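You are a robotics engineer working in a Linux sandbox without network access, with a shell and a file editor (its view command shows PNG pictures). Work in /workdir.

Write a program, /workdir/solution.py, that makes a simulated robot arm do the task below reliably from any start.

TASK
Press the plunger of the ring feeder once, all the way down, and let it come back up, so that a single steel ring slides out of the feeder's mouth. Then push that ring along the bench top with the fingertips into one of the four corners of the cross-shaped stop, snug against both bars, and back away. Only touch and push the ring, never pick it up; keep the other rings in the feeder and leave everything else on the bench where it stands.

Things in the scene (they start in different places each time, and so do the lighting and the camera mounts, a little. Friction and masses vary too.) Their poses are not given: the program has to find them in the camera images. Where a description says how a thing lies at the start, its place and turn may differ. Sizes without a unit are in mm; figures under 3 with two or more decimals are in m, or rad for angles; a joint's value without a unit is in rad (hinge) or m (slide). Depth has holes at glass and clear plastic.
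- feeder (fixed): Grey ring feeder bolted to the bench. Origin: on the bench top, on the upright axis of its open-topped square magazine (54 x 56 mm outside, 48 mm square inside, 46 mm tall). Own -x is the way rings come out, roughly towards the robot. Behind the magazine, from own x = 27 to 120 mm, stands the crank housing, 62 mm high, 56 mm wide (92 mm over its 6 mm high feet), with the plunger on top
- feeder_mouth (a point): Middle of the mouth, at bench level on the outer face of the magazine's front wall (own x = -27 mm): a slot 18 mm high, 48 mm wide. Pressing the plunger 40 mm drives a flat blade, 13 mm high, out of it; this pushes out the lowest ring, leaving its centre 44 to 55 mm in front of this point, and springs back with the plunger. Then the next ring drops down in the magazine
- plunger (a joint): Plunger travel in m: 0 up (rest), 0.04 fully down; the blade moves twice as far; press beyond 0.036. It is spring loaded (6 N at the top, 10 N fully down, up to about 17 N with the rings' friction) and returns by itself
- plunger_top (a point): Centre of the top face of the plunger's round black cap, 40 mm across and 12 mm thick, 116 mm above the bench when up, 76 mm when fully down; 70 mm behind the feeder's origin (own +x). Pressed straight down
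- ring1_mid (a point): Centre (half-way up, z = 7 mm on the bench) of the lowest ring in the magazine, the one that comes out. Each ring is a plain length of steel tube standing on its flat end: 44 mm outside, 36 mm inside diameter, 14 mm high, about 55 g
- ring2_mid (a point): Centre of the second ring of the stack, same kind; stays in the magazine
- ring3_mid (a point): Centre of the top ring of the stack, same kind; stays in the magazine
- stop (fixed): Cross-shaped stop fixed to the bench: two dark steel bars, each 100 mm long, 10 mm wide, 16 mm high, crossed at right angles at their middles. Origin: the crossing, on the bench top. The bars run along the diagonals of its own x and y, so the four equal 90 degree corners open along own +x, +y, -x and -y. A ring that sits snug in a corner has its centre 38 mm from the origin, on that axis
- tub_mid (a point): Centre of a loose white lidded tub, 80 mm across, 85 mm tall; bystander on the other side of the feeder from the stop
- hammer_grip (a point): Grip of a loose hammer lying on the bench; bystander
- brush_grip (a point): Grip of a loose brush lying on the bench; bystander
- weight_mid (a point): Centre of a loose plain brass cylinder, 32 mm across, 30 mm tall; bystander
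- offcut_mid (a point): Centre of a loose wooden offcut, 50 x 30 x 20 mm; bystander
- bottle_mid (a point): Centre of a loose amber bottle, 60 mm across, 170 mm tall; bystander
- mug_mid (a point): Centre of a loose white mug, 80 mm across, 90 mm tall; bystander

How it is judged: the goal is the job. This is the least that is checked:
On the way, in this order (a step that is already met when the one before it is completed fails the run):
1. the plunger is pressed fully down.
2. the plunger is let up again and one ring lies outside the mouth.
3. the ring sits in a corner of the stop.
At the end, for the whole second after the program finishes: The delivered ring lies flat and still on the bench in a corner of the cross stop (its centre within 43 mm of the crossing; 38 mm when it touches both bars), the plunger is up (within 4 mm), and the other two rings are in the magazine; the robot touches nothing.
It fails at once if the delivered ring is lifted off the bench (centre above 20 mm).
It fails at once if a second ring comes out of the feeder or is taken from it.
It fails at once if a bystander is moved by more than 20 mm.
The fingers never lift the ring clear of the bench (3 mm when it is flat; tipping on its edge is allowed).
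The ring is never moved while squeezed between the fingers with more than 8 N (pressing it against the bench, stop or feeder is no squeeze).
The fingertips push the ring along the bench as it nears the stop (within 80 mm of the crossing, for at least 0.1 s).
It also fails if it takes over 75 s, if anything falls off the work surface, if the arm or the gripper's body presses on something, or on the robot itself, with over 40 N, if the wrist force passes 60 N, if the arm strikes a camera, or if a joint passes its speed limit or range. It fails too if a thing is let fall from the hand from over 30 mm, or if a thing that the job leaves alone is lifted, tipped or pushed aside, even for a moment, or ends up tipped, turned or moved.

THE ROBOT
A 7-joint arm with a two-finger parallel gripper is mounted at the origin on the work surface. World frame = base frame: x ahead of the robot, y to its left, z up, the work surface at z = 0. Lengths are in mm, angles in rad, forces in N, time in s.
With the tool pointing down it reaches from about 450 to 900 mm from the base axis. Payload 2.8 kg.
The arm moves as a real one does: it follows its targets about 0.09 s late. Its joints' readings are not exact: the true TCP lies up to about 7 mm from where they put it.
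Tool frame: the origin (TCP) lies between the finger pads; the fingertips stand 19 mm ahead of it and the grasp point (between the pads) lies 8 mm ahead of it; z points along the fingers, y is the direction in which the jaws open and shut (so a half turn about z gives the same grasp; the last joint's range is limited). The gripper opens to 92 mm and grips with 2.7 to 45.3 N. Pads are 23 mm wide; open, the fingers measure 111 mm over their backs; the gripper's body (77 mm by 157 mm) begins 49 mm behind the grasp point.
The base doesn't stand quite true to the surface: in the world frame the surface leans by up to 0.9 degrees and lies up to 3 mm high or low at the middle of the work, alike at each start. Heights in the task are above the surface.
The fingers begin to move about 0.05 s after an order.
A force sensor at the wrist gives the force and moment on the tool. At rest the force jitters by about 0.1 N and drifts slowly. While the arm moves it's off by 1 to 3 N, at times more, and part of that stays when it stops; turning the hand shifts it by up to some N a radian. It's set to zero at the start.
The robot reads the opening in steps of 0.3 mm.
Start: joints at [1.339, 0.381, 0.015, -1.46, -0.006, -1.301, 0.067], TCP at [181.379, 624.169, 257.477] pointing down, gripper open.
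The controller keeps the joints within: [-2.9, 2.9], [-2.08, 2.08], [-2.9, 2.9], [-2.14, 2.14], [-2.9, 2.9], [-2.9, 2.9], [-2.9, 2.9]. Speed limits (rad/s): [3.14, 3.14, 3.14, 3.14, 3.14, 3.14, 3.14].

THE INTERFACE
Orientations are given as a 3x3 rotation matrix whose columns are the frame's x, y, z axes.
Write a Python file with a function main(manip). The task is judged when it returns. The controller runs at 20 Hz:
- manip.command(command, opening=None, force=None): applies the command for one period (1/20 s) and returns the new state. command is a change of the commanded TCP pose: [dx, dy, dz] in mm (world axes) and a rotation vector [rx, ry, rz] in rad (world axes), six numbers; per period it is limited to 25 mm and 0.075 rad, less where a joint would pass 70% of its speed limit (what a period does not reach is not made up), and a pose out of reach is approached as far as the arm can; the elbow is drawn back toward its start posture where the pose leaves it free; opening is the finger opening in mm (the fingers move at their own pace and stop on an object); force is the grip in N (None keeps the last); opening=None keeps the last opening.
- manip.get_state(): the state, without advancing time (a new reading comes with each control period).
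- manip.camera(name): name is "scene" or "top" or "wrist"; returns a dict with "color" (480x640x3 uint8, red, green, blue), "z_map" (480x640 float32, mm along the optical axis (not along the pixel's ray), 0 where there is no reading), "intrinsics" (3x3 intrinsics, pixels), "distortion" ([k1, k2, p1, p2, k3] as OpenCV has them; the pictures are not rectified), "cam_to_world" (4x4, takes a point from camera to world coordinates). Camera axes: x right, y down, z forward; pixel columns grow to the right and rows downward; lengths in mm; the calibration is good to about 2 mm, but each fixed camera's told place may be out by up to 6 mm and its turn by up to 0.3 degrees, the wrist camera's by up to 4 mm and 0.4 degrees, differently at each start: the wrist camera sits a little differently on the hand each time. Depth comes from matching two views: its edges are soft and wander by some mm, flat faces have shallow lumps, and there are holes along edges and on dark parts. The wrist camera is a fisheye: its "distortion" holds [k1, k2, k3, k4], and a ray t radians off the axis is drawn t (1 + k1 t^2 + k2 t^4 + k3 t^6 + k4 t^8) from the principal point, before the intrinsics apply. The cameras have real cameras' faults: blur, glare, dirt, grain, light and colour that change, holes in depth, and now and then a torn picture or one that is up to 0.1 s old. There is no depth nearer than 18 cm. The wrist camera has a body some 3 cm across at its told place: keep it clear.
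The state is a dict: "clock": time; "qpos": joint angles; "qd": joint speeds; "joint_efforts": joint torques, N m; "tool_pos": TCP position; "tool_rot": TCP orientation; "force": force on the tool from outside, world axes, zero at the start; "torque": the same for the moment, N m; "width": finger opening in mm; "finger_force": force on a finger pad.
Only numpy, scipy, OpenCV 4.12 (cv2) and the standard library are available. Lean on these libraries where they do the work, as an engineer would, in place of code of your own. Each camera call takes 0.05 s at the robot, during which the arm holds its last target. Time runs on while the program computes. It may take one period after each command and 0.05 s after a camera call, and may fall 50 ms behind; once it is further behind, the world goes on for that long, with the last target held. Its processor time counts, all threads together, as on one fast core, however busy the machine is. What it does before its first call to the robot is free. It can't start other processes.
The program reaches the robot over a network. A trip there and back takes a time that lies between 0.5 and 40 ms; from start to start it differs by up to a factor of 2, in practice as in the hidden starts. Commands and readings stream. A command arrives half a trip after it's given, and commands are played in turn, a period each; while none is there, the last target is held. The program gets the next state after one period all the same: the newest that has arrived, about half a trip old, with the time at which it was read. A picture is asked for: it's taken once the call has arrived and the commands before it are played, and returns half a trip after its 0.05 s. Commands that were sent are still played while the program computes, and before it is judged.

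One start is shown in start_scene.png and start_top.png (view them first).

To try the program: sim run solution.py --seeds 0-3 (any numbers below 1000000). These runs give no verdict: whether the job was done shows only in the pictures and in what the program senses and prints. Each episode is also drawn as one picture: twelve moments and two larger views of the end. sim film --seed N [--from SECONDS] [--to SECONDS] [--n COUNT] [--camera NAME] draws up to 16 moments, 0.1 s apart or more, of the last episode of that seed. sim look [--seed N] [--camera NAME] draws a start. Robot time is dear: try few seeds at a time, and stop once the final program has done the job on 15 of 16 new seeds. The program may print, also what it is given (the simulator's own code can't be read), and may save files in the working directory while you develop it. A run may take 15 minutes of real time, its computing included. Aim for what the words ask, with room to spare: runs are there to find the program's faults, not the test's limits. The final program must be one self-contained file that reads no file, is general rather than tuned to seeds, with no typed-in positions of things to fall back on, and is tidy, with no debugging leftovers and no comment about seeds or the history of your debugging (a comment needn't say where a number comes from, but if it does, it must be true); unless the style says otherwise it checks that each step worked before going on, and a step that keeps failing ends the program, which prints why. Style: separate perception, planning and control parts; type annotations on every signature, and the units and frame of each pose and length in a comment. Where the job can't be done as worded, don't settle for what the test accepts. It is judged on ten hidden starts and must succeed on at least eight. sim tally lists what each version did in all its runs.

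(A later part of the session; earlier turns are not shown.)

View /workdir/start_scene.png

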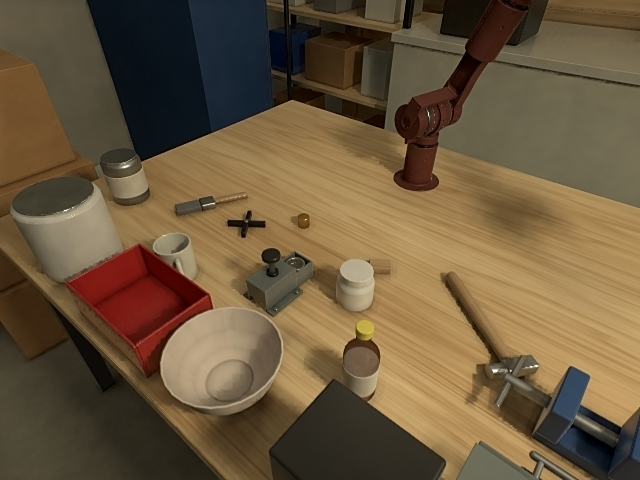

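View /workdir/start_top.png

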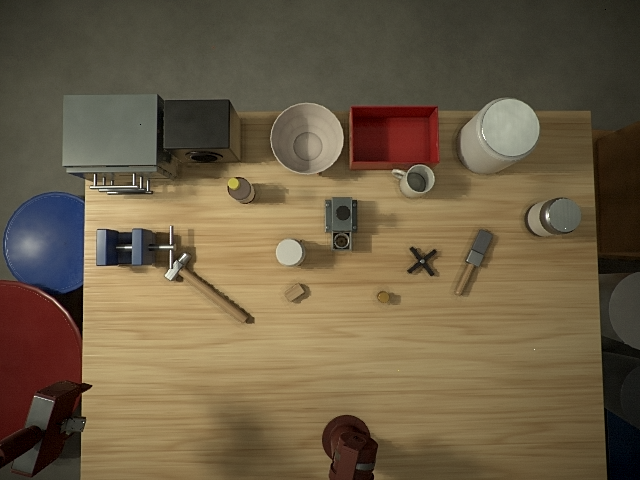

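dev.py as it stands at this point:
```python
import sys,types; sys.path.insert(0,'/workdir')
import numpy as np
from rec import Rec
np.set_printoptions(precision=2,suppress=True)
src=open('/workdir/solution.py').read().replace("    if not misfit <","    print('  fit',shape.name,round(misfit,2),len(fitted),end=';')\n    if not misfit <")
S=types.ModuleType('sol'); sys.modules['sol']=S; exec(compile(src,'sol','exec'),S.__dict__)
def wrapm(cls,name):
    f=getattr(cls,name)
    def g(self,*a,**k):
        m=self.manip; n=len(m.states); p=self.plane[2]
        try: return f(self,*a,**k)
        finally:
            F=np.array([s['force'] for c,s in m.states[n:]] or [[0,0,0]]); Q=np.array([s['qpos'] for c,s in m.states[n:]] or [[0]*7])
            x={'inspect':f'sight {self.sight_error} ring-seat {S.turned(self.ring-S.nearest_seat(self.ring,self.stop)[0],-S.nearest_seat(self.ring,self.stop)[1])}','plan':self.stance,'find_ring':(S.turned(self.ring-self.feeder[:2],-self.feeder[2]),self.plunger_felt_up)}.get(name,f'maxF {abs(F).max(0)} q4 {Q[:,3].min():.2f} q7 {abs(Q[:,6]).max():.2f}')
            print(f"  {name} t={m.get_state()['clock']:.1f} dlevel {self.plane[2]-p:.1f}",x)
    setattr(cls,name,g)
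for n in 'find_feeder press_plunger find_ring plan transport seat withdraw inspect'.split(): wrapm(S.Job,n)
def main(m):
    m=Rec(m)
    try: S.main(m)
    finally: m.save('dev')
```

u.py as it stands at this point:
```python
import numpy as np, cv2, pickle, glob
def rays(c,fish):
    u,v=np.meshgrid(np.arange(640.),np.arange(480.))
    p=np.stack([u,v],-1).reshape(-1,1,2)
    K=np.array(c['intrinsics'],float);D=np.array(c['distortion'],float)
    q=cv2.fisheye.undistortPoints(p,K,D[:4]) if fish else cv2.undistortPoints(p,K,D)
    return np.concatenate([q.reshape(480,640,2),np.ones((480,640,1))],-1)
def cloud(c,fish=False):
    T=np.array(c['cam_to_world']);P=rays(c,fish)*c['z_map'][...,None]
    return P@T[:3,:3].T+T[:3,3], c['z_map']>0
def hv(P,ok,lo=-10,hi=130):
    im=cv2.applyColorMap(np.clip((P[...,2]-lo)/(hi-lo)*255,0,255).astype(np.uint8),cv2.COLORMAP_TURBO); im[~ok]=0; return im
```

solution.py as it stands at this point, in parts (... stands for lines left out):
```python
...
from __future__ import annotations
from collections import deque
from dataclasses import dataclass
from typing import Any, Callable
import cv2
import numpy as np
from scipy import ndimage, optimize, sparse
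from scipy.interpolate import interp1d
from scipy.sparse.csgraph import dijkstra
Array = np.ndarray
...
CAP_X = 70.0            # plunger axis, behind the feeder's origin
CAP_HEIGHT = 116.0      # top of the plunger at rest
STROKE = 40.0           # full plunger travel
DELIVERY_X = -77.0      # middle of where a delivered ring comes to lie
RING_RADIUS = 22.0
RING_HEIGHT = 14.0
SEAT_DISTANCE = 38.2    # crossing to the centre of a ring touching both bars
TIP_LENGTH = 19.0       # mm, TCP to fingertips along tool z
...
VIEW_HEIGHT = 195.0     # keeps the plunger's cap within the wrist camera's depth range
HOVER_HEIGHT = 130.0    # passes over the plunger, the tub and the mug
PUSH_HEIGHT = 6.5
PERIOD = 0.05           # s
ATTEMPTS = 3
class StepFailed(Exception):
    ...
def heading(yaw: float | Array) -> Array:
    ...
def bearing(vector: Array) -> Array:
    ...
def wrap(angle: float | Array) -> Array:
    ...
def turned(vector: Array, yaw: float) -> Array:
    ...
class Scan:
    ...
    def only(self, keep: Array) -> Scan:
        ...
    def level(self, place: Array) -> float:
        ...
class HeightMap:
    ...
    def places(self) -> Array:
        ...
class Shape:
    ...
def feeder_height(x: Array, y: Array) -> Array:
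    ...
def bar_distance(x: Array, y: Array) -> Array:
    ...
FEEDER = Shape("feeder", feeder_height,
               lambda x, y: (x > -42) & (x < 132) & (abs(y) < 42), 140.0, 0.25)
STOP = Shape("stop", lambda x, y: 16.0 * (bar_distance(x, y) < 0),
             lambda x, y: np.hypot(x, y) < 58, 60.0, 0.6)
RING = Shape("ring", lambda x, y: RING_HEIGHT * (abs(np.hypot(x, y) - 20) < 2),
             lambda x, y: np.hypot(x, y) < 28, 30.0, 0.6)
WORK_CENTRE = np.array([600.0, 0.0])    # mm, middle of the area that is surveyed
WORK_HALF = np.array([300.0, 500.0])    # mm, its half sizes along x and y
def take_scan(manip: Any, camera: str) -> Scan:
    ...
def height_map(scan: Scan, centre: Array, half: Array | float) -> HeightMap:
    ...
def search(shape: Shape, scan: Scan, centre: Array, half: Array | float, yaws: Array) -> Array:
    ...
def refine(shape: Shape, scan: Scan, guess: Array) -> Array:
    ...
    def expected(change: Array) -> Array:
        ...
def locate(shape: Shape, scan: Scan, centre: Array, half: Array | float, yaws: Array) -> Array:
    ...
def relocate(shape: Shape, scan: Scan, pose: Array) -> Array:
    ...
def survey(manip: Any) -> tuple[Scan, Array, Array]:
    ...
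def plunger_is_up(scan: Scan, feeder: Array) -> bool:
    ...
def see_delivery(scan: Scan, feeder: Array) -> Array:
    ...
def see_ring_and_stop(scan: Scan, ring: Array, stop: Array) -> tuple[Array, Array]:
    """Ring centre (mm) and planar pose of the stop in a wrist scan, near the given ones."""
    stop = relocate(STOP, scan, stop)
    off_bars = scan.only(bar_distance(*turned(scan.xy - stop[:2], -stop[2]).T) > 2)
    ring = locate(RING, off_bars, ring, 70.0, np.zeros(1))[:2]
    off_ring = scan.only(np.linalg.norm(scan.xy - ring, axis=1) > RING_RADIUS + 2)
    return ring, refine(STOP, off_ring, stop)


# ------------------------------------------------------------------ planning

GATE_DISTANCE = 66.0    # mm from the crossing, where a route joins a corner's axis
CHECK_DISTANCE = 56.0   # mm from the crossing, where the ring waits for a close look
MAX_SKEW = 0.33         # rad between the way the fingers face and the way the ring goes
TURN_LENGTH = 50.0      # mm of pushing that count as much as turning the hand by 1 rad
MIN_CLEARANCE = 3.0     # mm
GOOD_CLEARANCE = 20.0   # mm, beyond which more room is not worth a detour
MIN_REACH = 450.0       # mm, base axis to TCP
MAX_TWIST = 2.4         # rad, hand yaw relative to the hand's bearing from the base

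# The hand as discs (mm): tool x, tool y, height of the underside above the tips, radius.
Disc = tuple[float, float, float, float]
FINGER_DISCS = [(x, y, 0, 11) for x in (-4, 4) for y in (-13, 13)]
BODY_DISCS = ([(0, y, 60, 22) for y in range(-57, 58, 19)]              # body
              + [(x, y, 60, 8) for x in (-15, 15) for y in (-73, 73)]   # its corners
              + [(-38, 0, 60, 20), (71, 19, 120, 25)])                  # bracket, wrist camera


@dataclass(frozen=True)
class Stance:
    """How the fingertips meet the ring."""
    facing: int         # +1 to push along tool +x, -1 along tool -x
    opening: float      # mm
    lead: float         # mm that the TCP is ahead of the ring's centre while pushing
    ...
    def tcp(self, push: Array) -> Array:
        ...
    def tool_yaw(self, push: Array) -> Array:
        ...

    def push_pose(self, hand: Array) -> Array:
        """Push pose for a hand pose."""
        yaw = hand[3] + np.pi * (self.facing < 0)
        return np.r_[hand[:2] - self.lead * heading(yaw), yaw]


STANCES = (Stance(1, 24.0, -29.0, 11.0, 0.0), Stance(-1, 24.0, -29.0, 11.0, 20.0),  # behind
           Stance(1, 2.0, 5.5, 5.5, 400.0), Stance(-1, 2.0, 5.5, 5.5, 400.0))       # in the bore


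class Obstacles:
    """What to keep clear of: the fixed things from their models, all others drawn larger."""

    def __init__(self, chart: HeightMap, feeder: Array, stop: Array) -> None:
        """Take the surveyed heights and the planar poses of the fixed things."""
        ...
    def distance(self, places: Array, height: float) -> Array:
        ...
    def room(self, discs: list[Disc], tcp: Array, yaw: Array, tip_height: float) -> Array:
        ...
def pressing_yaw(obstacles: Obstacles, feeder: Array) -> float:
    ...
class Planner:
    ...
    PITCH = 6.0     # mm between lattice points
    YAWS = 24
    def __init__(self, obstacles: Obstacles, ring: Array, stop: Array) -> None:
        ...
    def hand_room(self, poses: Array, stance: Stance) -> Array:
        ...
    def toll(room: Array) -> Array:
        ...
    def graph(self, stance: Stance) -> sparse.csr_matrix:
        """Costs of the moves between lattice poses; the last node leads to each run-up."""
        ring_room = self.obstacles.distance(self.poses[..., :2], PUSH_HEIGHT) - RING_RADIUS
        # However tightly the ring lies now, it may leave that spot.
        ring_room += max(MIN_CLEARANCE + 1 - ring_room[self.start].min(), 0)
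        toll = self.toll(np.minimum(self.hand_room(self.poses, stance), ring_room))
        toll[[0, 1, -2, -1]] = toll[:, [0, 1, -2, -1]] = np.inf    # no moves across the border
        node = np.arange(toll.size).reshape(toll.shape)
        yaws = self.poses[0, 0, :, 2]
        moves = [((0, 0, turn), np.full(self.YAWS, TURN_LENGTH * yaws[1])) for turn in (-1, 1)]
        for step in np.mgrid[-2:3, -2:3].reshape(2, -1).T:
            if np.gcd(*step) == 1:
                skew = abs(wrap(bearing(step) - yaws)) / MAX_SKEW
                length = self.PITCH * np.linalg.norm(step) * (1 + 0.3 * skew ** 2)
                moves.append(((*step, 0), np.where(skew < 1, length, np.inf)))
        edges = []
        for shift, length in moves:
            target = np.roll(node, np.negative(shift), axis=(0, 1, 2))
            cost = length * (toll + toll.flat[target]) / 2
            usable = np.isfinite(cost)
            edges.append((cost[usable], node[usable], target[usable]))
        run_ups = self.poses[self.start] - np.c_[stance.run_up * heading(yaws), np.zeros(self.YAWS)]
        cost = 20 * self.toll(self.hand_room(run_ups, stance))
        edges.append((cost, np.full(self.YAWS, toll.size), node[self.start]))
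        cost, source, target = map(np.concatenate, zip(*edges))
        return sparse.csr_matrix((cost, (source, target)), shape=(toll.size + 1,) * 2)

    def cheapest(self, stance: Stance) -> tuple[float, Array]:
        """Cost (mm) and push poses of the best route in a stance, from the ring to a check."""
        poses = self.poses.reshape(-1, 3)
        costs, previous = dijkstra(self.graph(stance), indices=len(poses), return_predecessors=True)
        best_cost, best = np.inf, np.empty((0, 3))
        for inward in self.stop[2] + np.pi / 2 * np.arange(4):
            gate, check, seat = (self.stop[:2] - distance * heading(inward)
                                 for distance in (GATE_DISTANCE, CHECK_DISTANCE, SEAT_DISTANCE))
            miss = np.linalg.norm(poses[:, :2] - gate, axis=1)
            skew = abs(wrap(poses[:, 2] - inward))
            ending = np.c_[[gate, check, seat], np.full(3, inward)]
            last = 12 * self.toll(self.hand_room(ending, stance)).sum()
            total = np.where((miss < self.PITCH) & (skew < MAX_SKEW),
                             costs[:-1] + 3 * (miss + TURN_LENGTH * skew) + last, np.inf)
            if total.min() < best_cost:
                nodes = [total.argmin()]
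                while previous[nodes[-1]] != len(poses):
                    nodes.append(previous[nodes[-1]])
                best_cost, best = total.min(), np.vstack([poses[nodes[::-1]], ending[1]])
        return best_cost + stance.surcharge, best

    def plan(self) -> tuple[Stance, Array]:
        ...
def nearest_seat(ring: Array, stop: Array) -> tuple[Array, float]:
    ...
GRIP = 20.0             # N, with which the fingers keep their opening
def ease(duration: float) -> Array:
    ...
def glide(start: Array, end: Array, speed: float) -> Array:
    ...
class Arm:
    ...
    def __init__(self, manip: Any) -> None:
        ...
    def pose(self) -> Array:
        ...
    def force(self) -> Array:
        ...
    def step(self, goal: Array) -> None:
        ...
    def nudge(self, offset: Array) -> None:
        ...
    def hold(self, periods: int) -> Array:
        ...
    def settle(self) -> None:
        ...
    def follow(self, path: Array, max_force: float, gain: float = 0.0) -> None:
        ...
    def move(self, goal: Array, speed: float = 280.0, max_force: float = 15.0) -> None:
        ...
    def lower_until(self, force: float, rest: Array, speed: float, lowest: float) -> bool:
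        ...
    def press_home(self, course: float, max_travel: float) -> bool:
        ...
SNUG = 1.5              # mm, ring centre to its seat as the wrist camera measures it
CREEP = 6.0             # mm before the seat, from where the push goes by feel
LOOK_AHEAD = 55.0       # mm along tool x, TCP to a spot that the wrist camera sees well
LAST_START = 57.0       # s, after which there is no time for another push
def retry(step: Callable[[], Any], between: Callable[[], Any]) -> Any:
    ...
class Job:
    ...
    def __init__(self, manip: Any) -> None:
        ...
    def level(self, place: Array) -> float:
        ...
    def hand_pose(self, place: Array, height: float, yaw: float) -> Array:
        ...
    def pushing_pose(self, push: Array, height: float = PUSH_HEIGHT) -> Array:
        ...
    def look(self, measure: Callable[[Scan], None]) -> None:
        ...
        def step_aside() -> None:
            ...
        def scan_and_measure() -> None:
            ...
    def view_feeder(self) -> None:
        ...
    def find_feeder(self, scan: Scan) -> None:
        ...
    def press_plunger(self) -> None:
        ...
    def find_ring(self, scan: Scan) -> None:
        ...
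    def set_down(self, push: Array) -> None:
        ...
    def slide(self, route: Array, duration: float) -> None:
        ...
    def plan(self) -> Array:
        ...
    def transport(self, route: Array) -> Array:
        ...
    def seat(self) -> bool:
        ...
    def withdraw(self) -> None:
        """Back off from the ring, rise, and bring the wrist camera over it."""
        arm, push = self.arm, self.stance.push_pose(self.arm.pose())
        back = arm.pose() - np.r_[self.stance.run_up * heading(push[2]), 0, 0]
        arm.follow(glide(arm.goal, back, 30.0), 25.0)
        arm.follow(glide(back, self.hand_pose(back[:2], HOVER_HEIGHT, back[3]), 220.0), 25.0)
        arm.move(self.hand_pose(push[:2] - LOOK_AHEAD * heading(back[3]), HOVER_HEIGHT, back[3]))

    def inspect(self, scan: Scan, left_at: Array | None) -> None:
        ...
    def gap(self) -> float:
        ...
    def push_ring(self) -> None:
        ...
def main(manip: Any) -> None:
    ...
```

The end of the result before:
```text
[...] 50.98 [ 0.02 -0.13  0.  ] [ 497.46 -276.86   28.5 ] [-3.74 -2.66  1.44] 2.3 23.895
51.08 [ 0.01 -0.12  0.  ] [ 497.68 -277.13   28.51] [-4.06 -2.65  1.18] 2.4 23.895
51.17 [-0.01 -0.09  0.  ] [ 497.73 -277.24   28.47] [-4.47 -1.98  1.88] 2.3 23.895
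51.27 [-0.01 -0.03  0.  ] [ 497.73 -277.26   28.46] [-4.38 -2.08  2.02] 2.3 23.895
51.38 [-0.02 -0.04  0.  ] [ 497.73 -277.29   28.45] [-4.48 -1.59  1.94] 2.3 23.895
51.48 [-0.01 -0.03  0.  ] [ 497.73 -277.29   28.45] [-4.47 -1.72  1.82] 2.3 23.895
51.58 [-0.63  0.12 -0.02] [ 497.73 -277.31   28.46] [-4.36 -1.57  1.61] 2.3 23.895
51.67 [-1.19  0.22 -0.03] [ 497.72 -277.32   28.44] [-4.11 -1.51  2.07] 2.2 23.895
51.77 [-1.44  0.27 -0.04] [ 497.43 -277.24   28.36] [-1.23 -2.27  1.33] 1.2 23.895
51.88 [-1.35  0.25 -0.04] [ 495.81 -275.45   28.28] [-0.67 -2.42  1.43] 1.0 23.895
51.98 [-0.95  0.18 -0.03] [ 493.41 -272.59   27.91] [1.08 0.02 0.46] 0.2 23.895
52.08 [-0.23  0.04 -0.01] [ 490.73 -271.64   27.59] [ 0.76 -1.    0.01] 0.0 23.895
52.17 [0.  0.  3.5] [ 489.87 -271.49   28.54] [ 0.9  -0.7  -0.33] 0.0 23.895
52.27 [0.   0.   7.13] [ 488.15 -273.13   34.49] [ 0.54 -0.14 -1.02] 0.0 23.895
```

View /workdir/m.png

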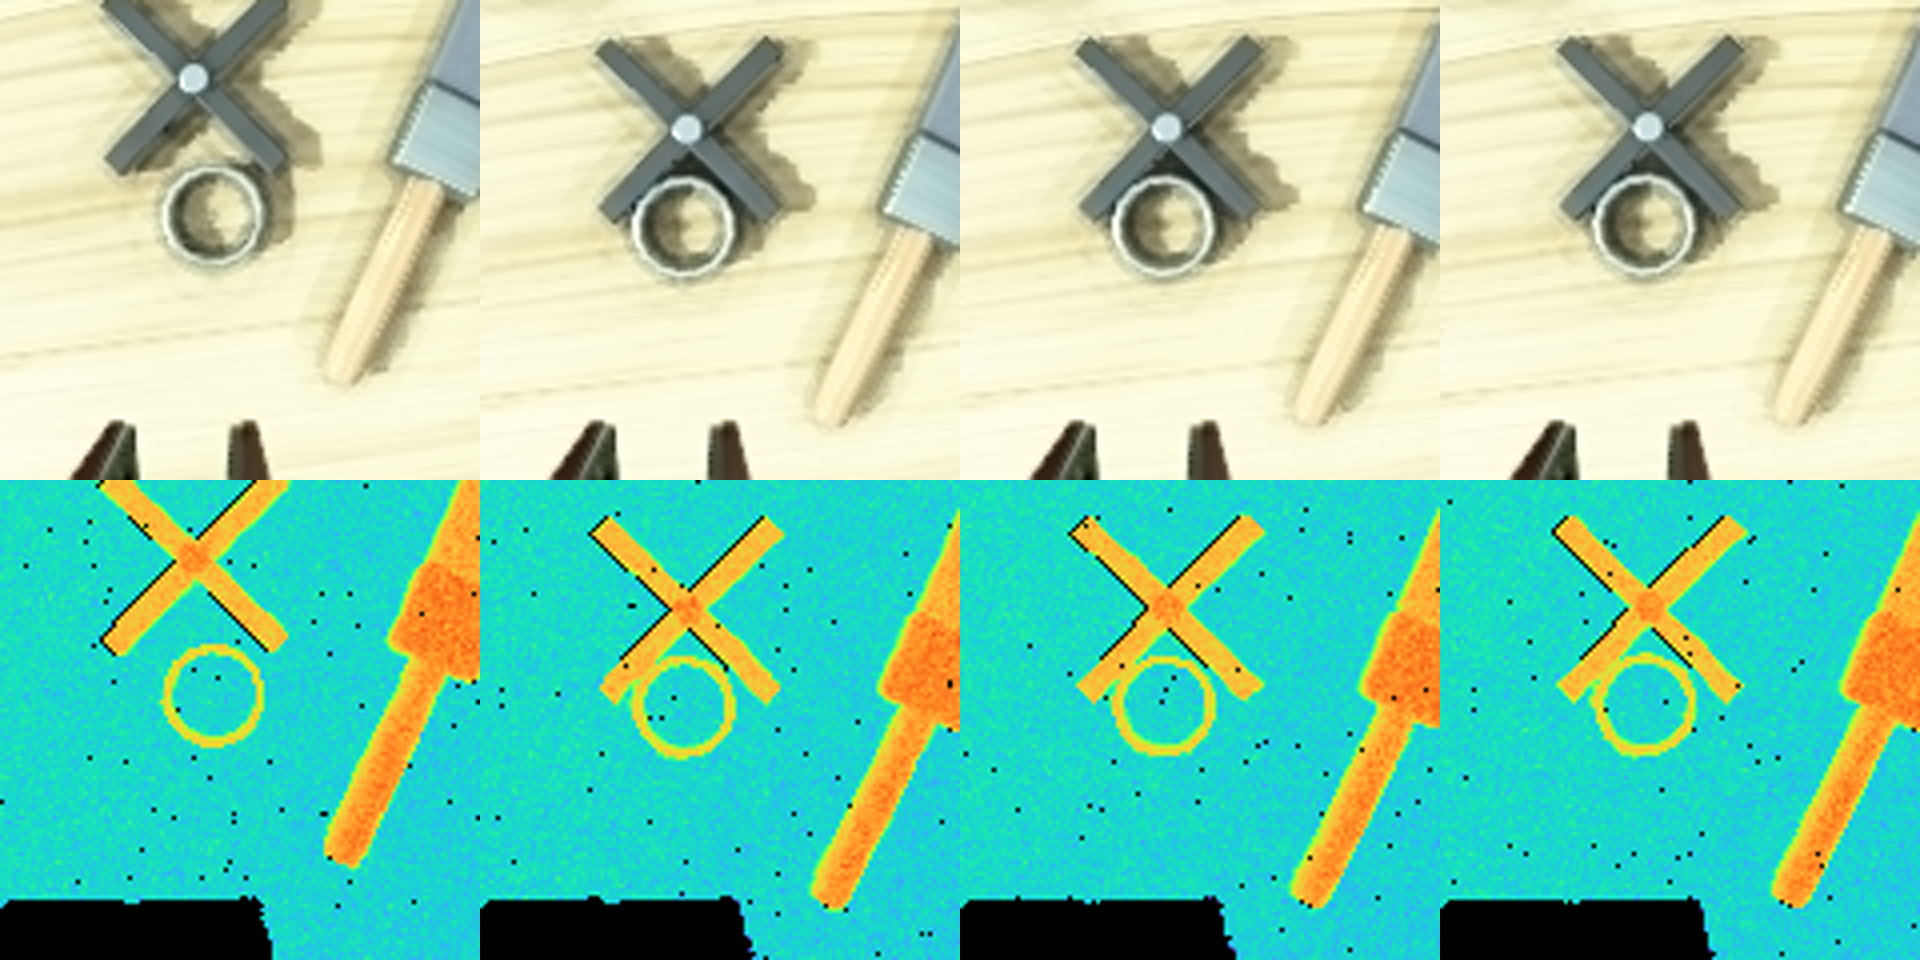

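```bash
cd /workdir; python3 - <<'E'
s=open('solution.py').read()
def rep(a,b):
    global s
    assert s.count(a)==1,(a,s.count(a))
    s=s.replace(a,b)
rep("""    opening: float      # mm
""","""    opening: float      # mm, while pushing
    release: float      # mm, the opening while backing off, so that no wedged ring comes along
""")
rep("""STANCES = (Stance(1, 24.0, -29.0, 11.0, 0.0), Stance(-1, 24.0, -29.0, 11.0, 20.0),  # behind
           Stance(1, 2.0, 5.5, 5.5, 400.0), Stance(-1, 2.0, 5.5, 5.5, 400.0))       # in the bore
""","""STANCES = (Stance(1, 24.0, 33.0, -29.0, 11.0, 0.0),     # behind the ring
           Stance(-1, 24.0, 33.0, -29.0, 11.0, 20.0),   # behind it, the bracket in front
           Stance(1, 2.0, 0.0, 5.5, 5.5, 400.0),        # in its bore
           Stance(-1, 2.0, 0.0, 5.5, 5.5, 400.0))
""")
rep("""        arm.follow(glide(arm.goal, back, 30.0), 25.0)
""","""        arm.opening = self.stance.release
        arm.follow(glide(arm.goal, back, 20.0), 25.0, gain=0.15)
""")
rep("""        moves = [((0, 0, turn), np.full(self.YAWS, TURN_LENGTH * yaws[1])) for turn in (-1, 1)]
""","""        # After a turn the ring needs some straight pushing to centre itself before the check.
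        late = np.linalg.norm(self.poses[..., :2] - self.stop[:2], axis=-1) < GATE_DISTANCE + 20
        moves = [((0, 0, turn), TURN_LENGTH * yaws[1] * np.where(late, 3, 1)) for turn in (-1, 1)]
""")
rep("costs[:-1] + 3 * (miss + TURN_LENGTH * skew)","costs[:-1] + 4 * (miss + TURN_LENGTH * skew)")
open('solution.py','w').write(s)
E
sim run dev.py --seeds 105,103,26 | grep -v "drawn\|printed"| tee o.txt; python3 - <<'E'
import pickle,re,numpy as np,cv2
from u import *
W=[pickle.load(open(f,'rb'))[1][-1][2] for f in re.findall(r'/workdir/data/dev\S*pkl',open('o.txt').read())]
cv2.imwrite('m.png',np.vstack([np.hstack([cv2.resize(g(c)[150:270,260:380],None,fx=4,fy=4,interpolation=cv2.INTER_CUBIC) for c in W]) for g in (lambda c:c['color'][...,::-1],lambda c:hv(*cloud(c,True),hi=35))]))
E
```

View /workdir/m.png

```text
seed 105: ran (45.33 s, 0.75 s of it while the program computed)
  peaks (forces smoothed over 0.04 s; joint_speed as a share of its limit): {'wrist_N': 28.22, 'joint_speed': 0.39}
      fit feeder 0.04 1744;  fit stop 0.14 1256;  fit feeder 0.03 2851;  find_feeder t=6.2 dlevel 15.1 maxF [0 0 0] q4 0.00 q7 0.00
    plunger pressed 40.4 mm
      press_plunger t=14.3 dlevel -0.7 maxF [ 9.91  2.44 26.26] q4 -1.65 q7 0.15
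      fit ring 0.28 420;  find_ring t=15.8 dlevel 0.0 (array([-76.32,   1.52]), np.True_)
      plan t=16.0 dlevel 0.0 Stance(facing=1, opening=24.0, release=33.0, lead=-29.0, run_up=11.0, surcharge=0.0)
      transport t=30.6 dlevel 0.0 maxF [1.42 2.86 1.21] q4 -2.03 q7 1.75
      withdraw t=33.2 dlevel 0.0 maxF [1.4  1.75 1.45] q4 -1.95 q7 0.37
      fit stop 0.14 3391;  fit ring 0.14 782;  fit stop 0.06 3133;  inspect t=33.5 dlevel 0.1 sight [-1.35  2.92] ring-seat [-19.88  -3.67]
    ring 20.2 mm from its seat
      seat t=40.8 dlevel 0.0 maxF [3.98 1.63 4.23] q4 -1.93 q7 0.38
      withdraw t=43.6 dlevel 0.0 maxF [3.75 1.4  3.07] q4 -1.89 q7 0.36
      fit stop 0.22 3377;  fit ring 0.13 655;  fit stop 0.04 2811;  inspect t=44.0 dlevel 0.3 sight [-1.35  2.92] ring-seat [-0.65  0.54]
    ring 0.8 mm from its seat
    done: the ring is snug in a corner of the stop
    saved /workdir/data/dev_17812_31464.pkl
seed 103: ran (41.75 s, 0.82 s of it while the program computed)
  peaks (forces smoothed over 0.04 s; joint_speed as a share of its limit): {'wrist_N': 29.34, 'joint_speed': 0.35}
      fit feeder 0.03 1762;  fit stop 0.13 1272;  fit feeder 0.02 2625;  find_feeder t=5.4 dlevel 4.7 maxF [0 0 0] q4 0.00 q7 0.00
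    plunger pressed 40.4 mm
      press_plunger t=13.7 dlevel -0.5 maxF [11.6   1.01 27.29] q4 -1.78 q7 0.09
      fit ring 0.27 430;  find_ring t=15.2 dlevel 0.0 (array([-75.69,  -8.15]), np.True_)
      plan t=15.5 dlevel 0.0 Stance(facing=-1, opening=24.0, release=33.0, lead=-29.0, run_up=11.0, surcharge=20.0)
      transport t=26.9 dlevel 0.0 maxF [1.09 1.21 0.84] q4 -2.07 q7 1.91
      withdraw t=29.6 dlevel 0.0 maxF [1.04 1.49 1.35] q4 -2.04 q7 2.05
      fit stop 0.17 2748;  fit ring 0.13 782;  fit stop 0.07 2474;  inspect t=30.0 dlevel 0.8 sight [1.65 1.62] ring-seat [-17.74  -3.9 ]
    ring 18.2 mm from its seat
      seat t=37.3 dlevel 0.0 maxF [1.9  5.55 2.13] q4 -2.04 q7 2.05
      withdraw t=40.1 dlevel 0.0 maxF [1.48 5.45 1.88] q4 -2.02 q7 2.07
      fit stop 0.25 3072;  fit ring 0.13 691;  fit stop 0.05 2504;  inspect t=40.5 dlevel 0.1 sight [1.65 1.62] ring-seat [-0.65 -0.16]
    ring 0.7 mm from its seat
    done: the ring is snug in a corner of the stop
    saved /workdir/data/dev_17806_31463.pkl
seed 26: ran (38.53 s, 0.8 s of it while the program computed)
  peaks (forces smoothed over 0.04 s; joint_speed as a share of its limit): {'wrist_N': 29.74, 'joint_speed': 0.38}
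      fit feeder 0.03 1693;  fit stop 0.12 1220;  fit feeder 0.03 2764;  find_feeder t=5.8 dlevel 5.3 maxF [0 0 0] q4 0.00 q7 0.00
    plunger pressed 40.4 mm
      press_plunger t=14.2 dlevel -0.3 maxF [11.17  2.37 27.55] q4 -1.72 q7 0.10
      fit ring 0.26 429;  find_ring t=15.7 dlevel 0.0 (array([-76.63,   1.19]), np.True_)
      plan t=15.8 dlevel 0.0 Stance(facing=1, opening=2.0, release=0.0, lead=5.5, run_up=5.5, surcharge=400.0)
      transport t=24.0 dlevel 0.0 maxF [1.3  1.18 1.12] q4 -1.99 q7 1.40
      withdraw t=26.1 dlevel 0.0 maxF [1.46 4.5  1.79] q4 -1.89 q7 1.57
      fit stop 0.13 3293;  fit ring 0.14 766;  fit stop 0.05 3032;  inspect t=26.5 dlevel -0.4 sight [1.43 0.38] ring-seat [-20.31  -8.55]
    ring 22.0 mm from its seat
      seat t=34.5 dlevel 0.0 maxF [1.29 5.61 2.12] q4 -1.90 q7 1.57
      withdraw t=36.8 dlevel 0.0 maxF [0.97 5.64 2.14] q4 -1.88 q7 1.55
      fit stop 0.22 3337;  fit ring 0.13 630;  fit stop 0.04 2768;  inspect t=37.2 dlevel 0.1 sight [1.43 0.38] ring-seat [-0.46  0.86]
    ring 1.0 mm from its seat
    done: the ring is snug in a corner of the stop
    saved /workdir/data/dev_17804_31465.pkl
3 run
```

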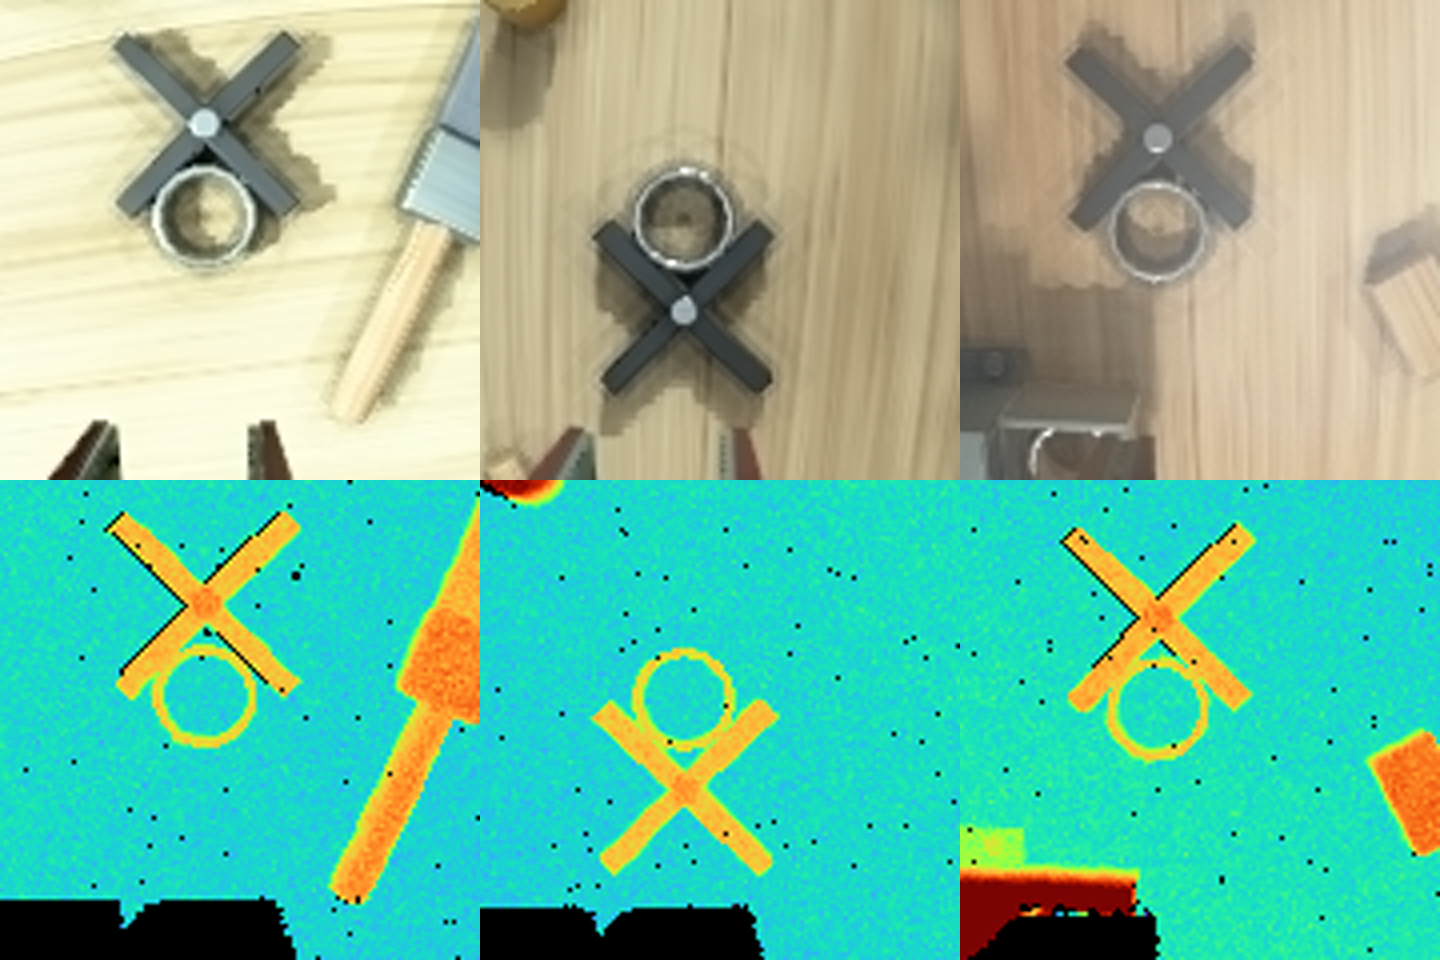

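```bash
cd /workdir; cat > t7.py <<'E'
import solution as S, pickle, numpy as np, glob, itertools
np.set_printoptions(precision=1,suppress=True)
class M:
    def __init__(s,f): s.f=itertools.cycle(f)
    def camera(s,n): return next(s.f)
for f in sorted(glob.glob('data/dev*')):
    st,fr=pickle.load(open(f,'rb')); fr=[x[2] for x in fr]
    _,F0,T0=S.survey(M(fr[:5])); a=S.take_scan(M(fr[5:8]),'wrist'); F=S.relocate(S.FEEDER,a,F0); sh=(F-F0)[:2]
    c=S.take_scan(M(fr[11:14]),'wrist'); T2=S.relocate(S.STOP,c,T0+[*sh,0])
    try: T1=S.relocate(S.STOP,a,T0+[*sh,0])
    except S.StepFailed as e: T1=T0*np.nan
    print(f[-15:],'shift feeder',sh,'dyaw',np.degrees(F-F0)[2].round(1),'shift stop (feeder view)',(T1-T0)[:2],'(close)',(T2-T0)[:2],np.degrees([T1[2]-T2[2],T0[2]-T2[2]]))
st,fr=pickle.load(open('data/dev_17804_31465.pkl','rb'))
for c,s in st:
    if 23.9<s['clock']<25.6: print(round(s['clock'],2),s['tool_pos'],s['force'],round(s['finger_force'],1),round(s['width'],1))
E
python3 t7.py
```

```text
_16874_8562.pkl shift feeder [-4.6  1.9] dyaw -0.9 shift stop (feeder view) [-3.3 -0.5] (close) [-1.8  2.8] [-0.  -1.5]
_16874_8564.pkl shift feeder [-3.6 -4.4] dyaw -0.6 shift stop (feeder view) [ 1.8 -7.6] (close) [ 0.7 -5.1] [ 0.2 -1.5]
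_16874_8565.pkl shift feeder [4.6 1.8] dyaw -0.1 shift stop (feeder view) [5.9 0.8] (close) [11.7  1.1] [0.1 0.4]
_16885_8567.pkl shift feeder [0.1 1.6] dyaw -0.0 shift stop (feeder view) [0.6 0.2] (close) [1.7 2.6] [-0.  -0.6]
17651_29836.pkl shift feeder [-2.8 -8.2] dyaw 0.3 shift stop (feeder view) [ 2.6 -8. ] (close) [ 0.8 -7.7] [ 0.2 -0.1]
17804_31465.pkl shift feeder [5.2 3.1] dyaw -0.8 shift stop (feeder view) [9.2 0. ] (close) [13.3  1.7] [-0.3 -0.1]
17806_31463.pkl shift feeder [ -0.3 -10.5] dyaw -0.7 shift stop (feeder view) [  2.2 -11.2] (close) [  5.5 -11.6] [-0.2  0.3]
17812_31464.pkl shift feeder [-2.9 -8.1] dyaw 0.4 shift stop (feeder view) [ 2.8 -7.8] (close) [ 0.5 -7.5] [-0.1 -0.1]
23.95 [ 542.2 -106.    30. ] [-0.2  0.4 -0.3] 0.0 2.1
24.0 [ 542.3 -105.9   29.9] [-0.4  0.3 -0.1] 0.0 2.1
24.05 [ 542.4 -105.8   29.8] [-0.3  0.2 -0. ] 0.0 2.1
24.1 [ 542.5 -105.7   29.7] [-0.5  0.3 -0. ] 0.0 0.6
24.15 [ 542.7 -105.4   29.6] [-0.1  0.3 -0.3] 0.0 0.6
24.2 [ 542.9 -104.8   29.5] [-0.1 -0.2 -0.1] 0.0 0.6
24.25 [ 543.2 -104.2   29.6] [-0.2  0.2 -0.1] 0.0 0.6
24.3 [ 543.6 -103.6   29.8] [-0.1  0.5  0.2] 0.0 0.6
24.35 [ 543.9 -103.2   29.9] [-0.3  0.1  0.6] 0.0 0.6
24.4 [ 543.9 -102.6   30. ] [-0.1  0.   0.6] 0.0 0.6
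24.45 [ 543.4 -102.1   30. ] [-0.1  0.2  0.2] 0.0 0.6
24.5 [ 542.9 -101.5   30.2] [-0.3 -0.1 -0.4] 0.0 0.6
24.55 [ 542.3 -101.    30.9] [-0.2 -0.  -0.6] 0.0 0.6
24.6 [ 541.7 -100.8   33.1] [ 0.3  0.4 -0.5] 0.0 0.6
24.65 [ 540.5 -100.5   36.8] [-0.3 -0.3 -0.8] 0.0 0.6
24.7 [ 539.1 -100.    42.3] [-0.9 -0.8 -1.8] 0.0 0.6
24.75 [538.3 -99.3  49.8] [-1.1 -0.7 -1. ] 0.0 0.6
24.8 [538.9 -98.8  58.7] [-1.   0.2 -1.5] 0.0 0.6
24.85 [539.8 -98.5  68.5] [-0.4  0.7 -1. ] 0.0 0.6
24.9 [540.7 -98.5  79. ] [-0.   0.4 -0.8] 0.0 0.6
24.95 [540.9 -98.5  89.8] [-0.3 -0.1 -0.1] 0.0 0.6
25.0 [541.  -98.5 100.6] [ 0.7 -0.2 -0.1] 0.0 0.6
25.05 [541.1 -98.5 111.2] [-0.5 -0.5  0.4] 0.0 0.6
25.1 [541.1 -98.6 121.2] [-0.8  0.3  0. ] 0.0 0.6
25.15 [541.1 -98.9 130.3] [-0.5  0.8  0.3] 0.0 0.6
25.2 [541.1 -99.1 138.4] [-0.8  0.5 -0.3] 0.0 0.6
25.25 [541.  -99.3 144.9] [-0.2  1.   0.6] 0.0 0.6
25.3 [541.  -99.3 149.7] [-0.2  0.4  0.7] 0.0 0.6
25.35 [541.2 -99.2 152.5] [-0.4  0.1  0.5] 0.0 0.6
25.4 [541.1 -98.4 153.5] [-0.3  0.  -0.6] 0.0 0.6
25.45 [541.1 -96.2 154.7] [-0.7 -1.9 -0.4] 0.0 0.6
25.5 [542.2 -86.9 155.6] [-1.5 -2.1 -0.5] 0.0 0.6
25.55 [543.2 -72.1 155.6] [ 0.1 -1.3  0.3] 0.0 0.6
```

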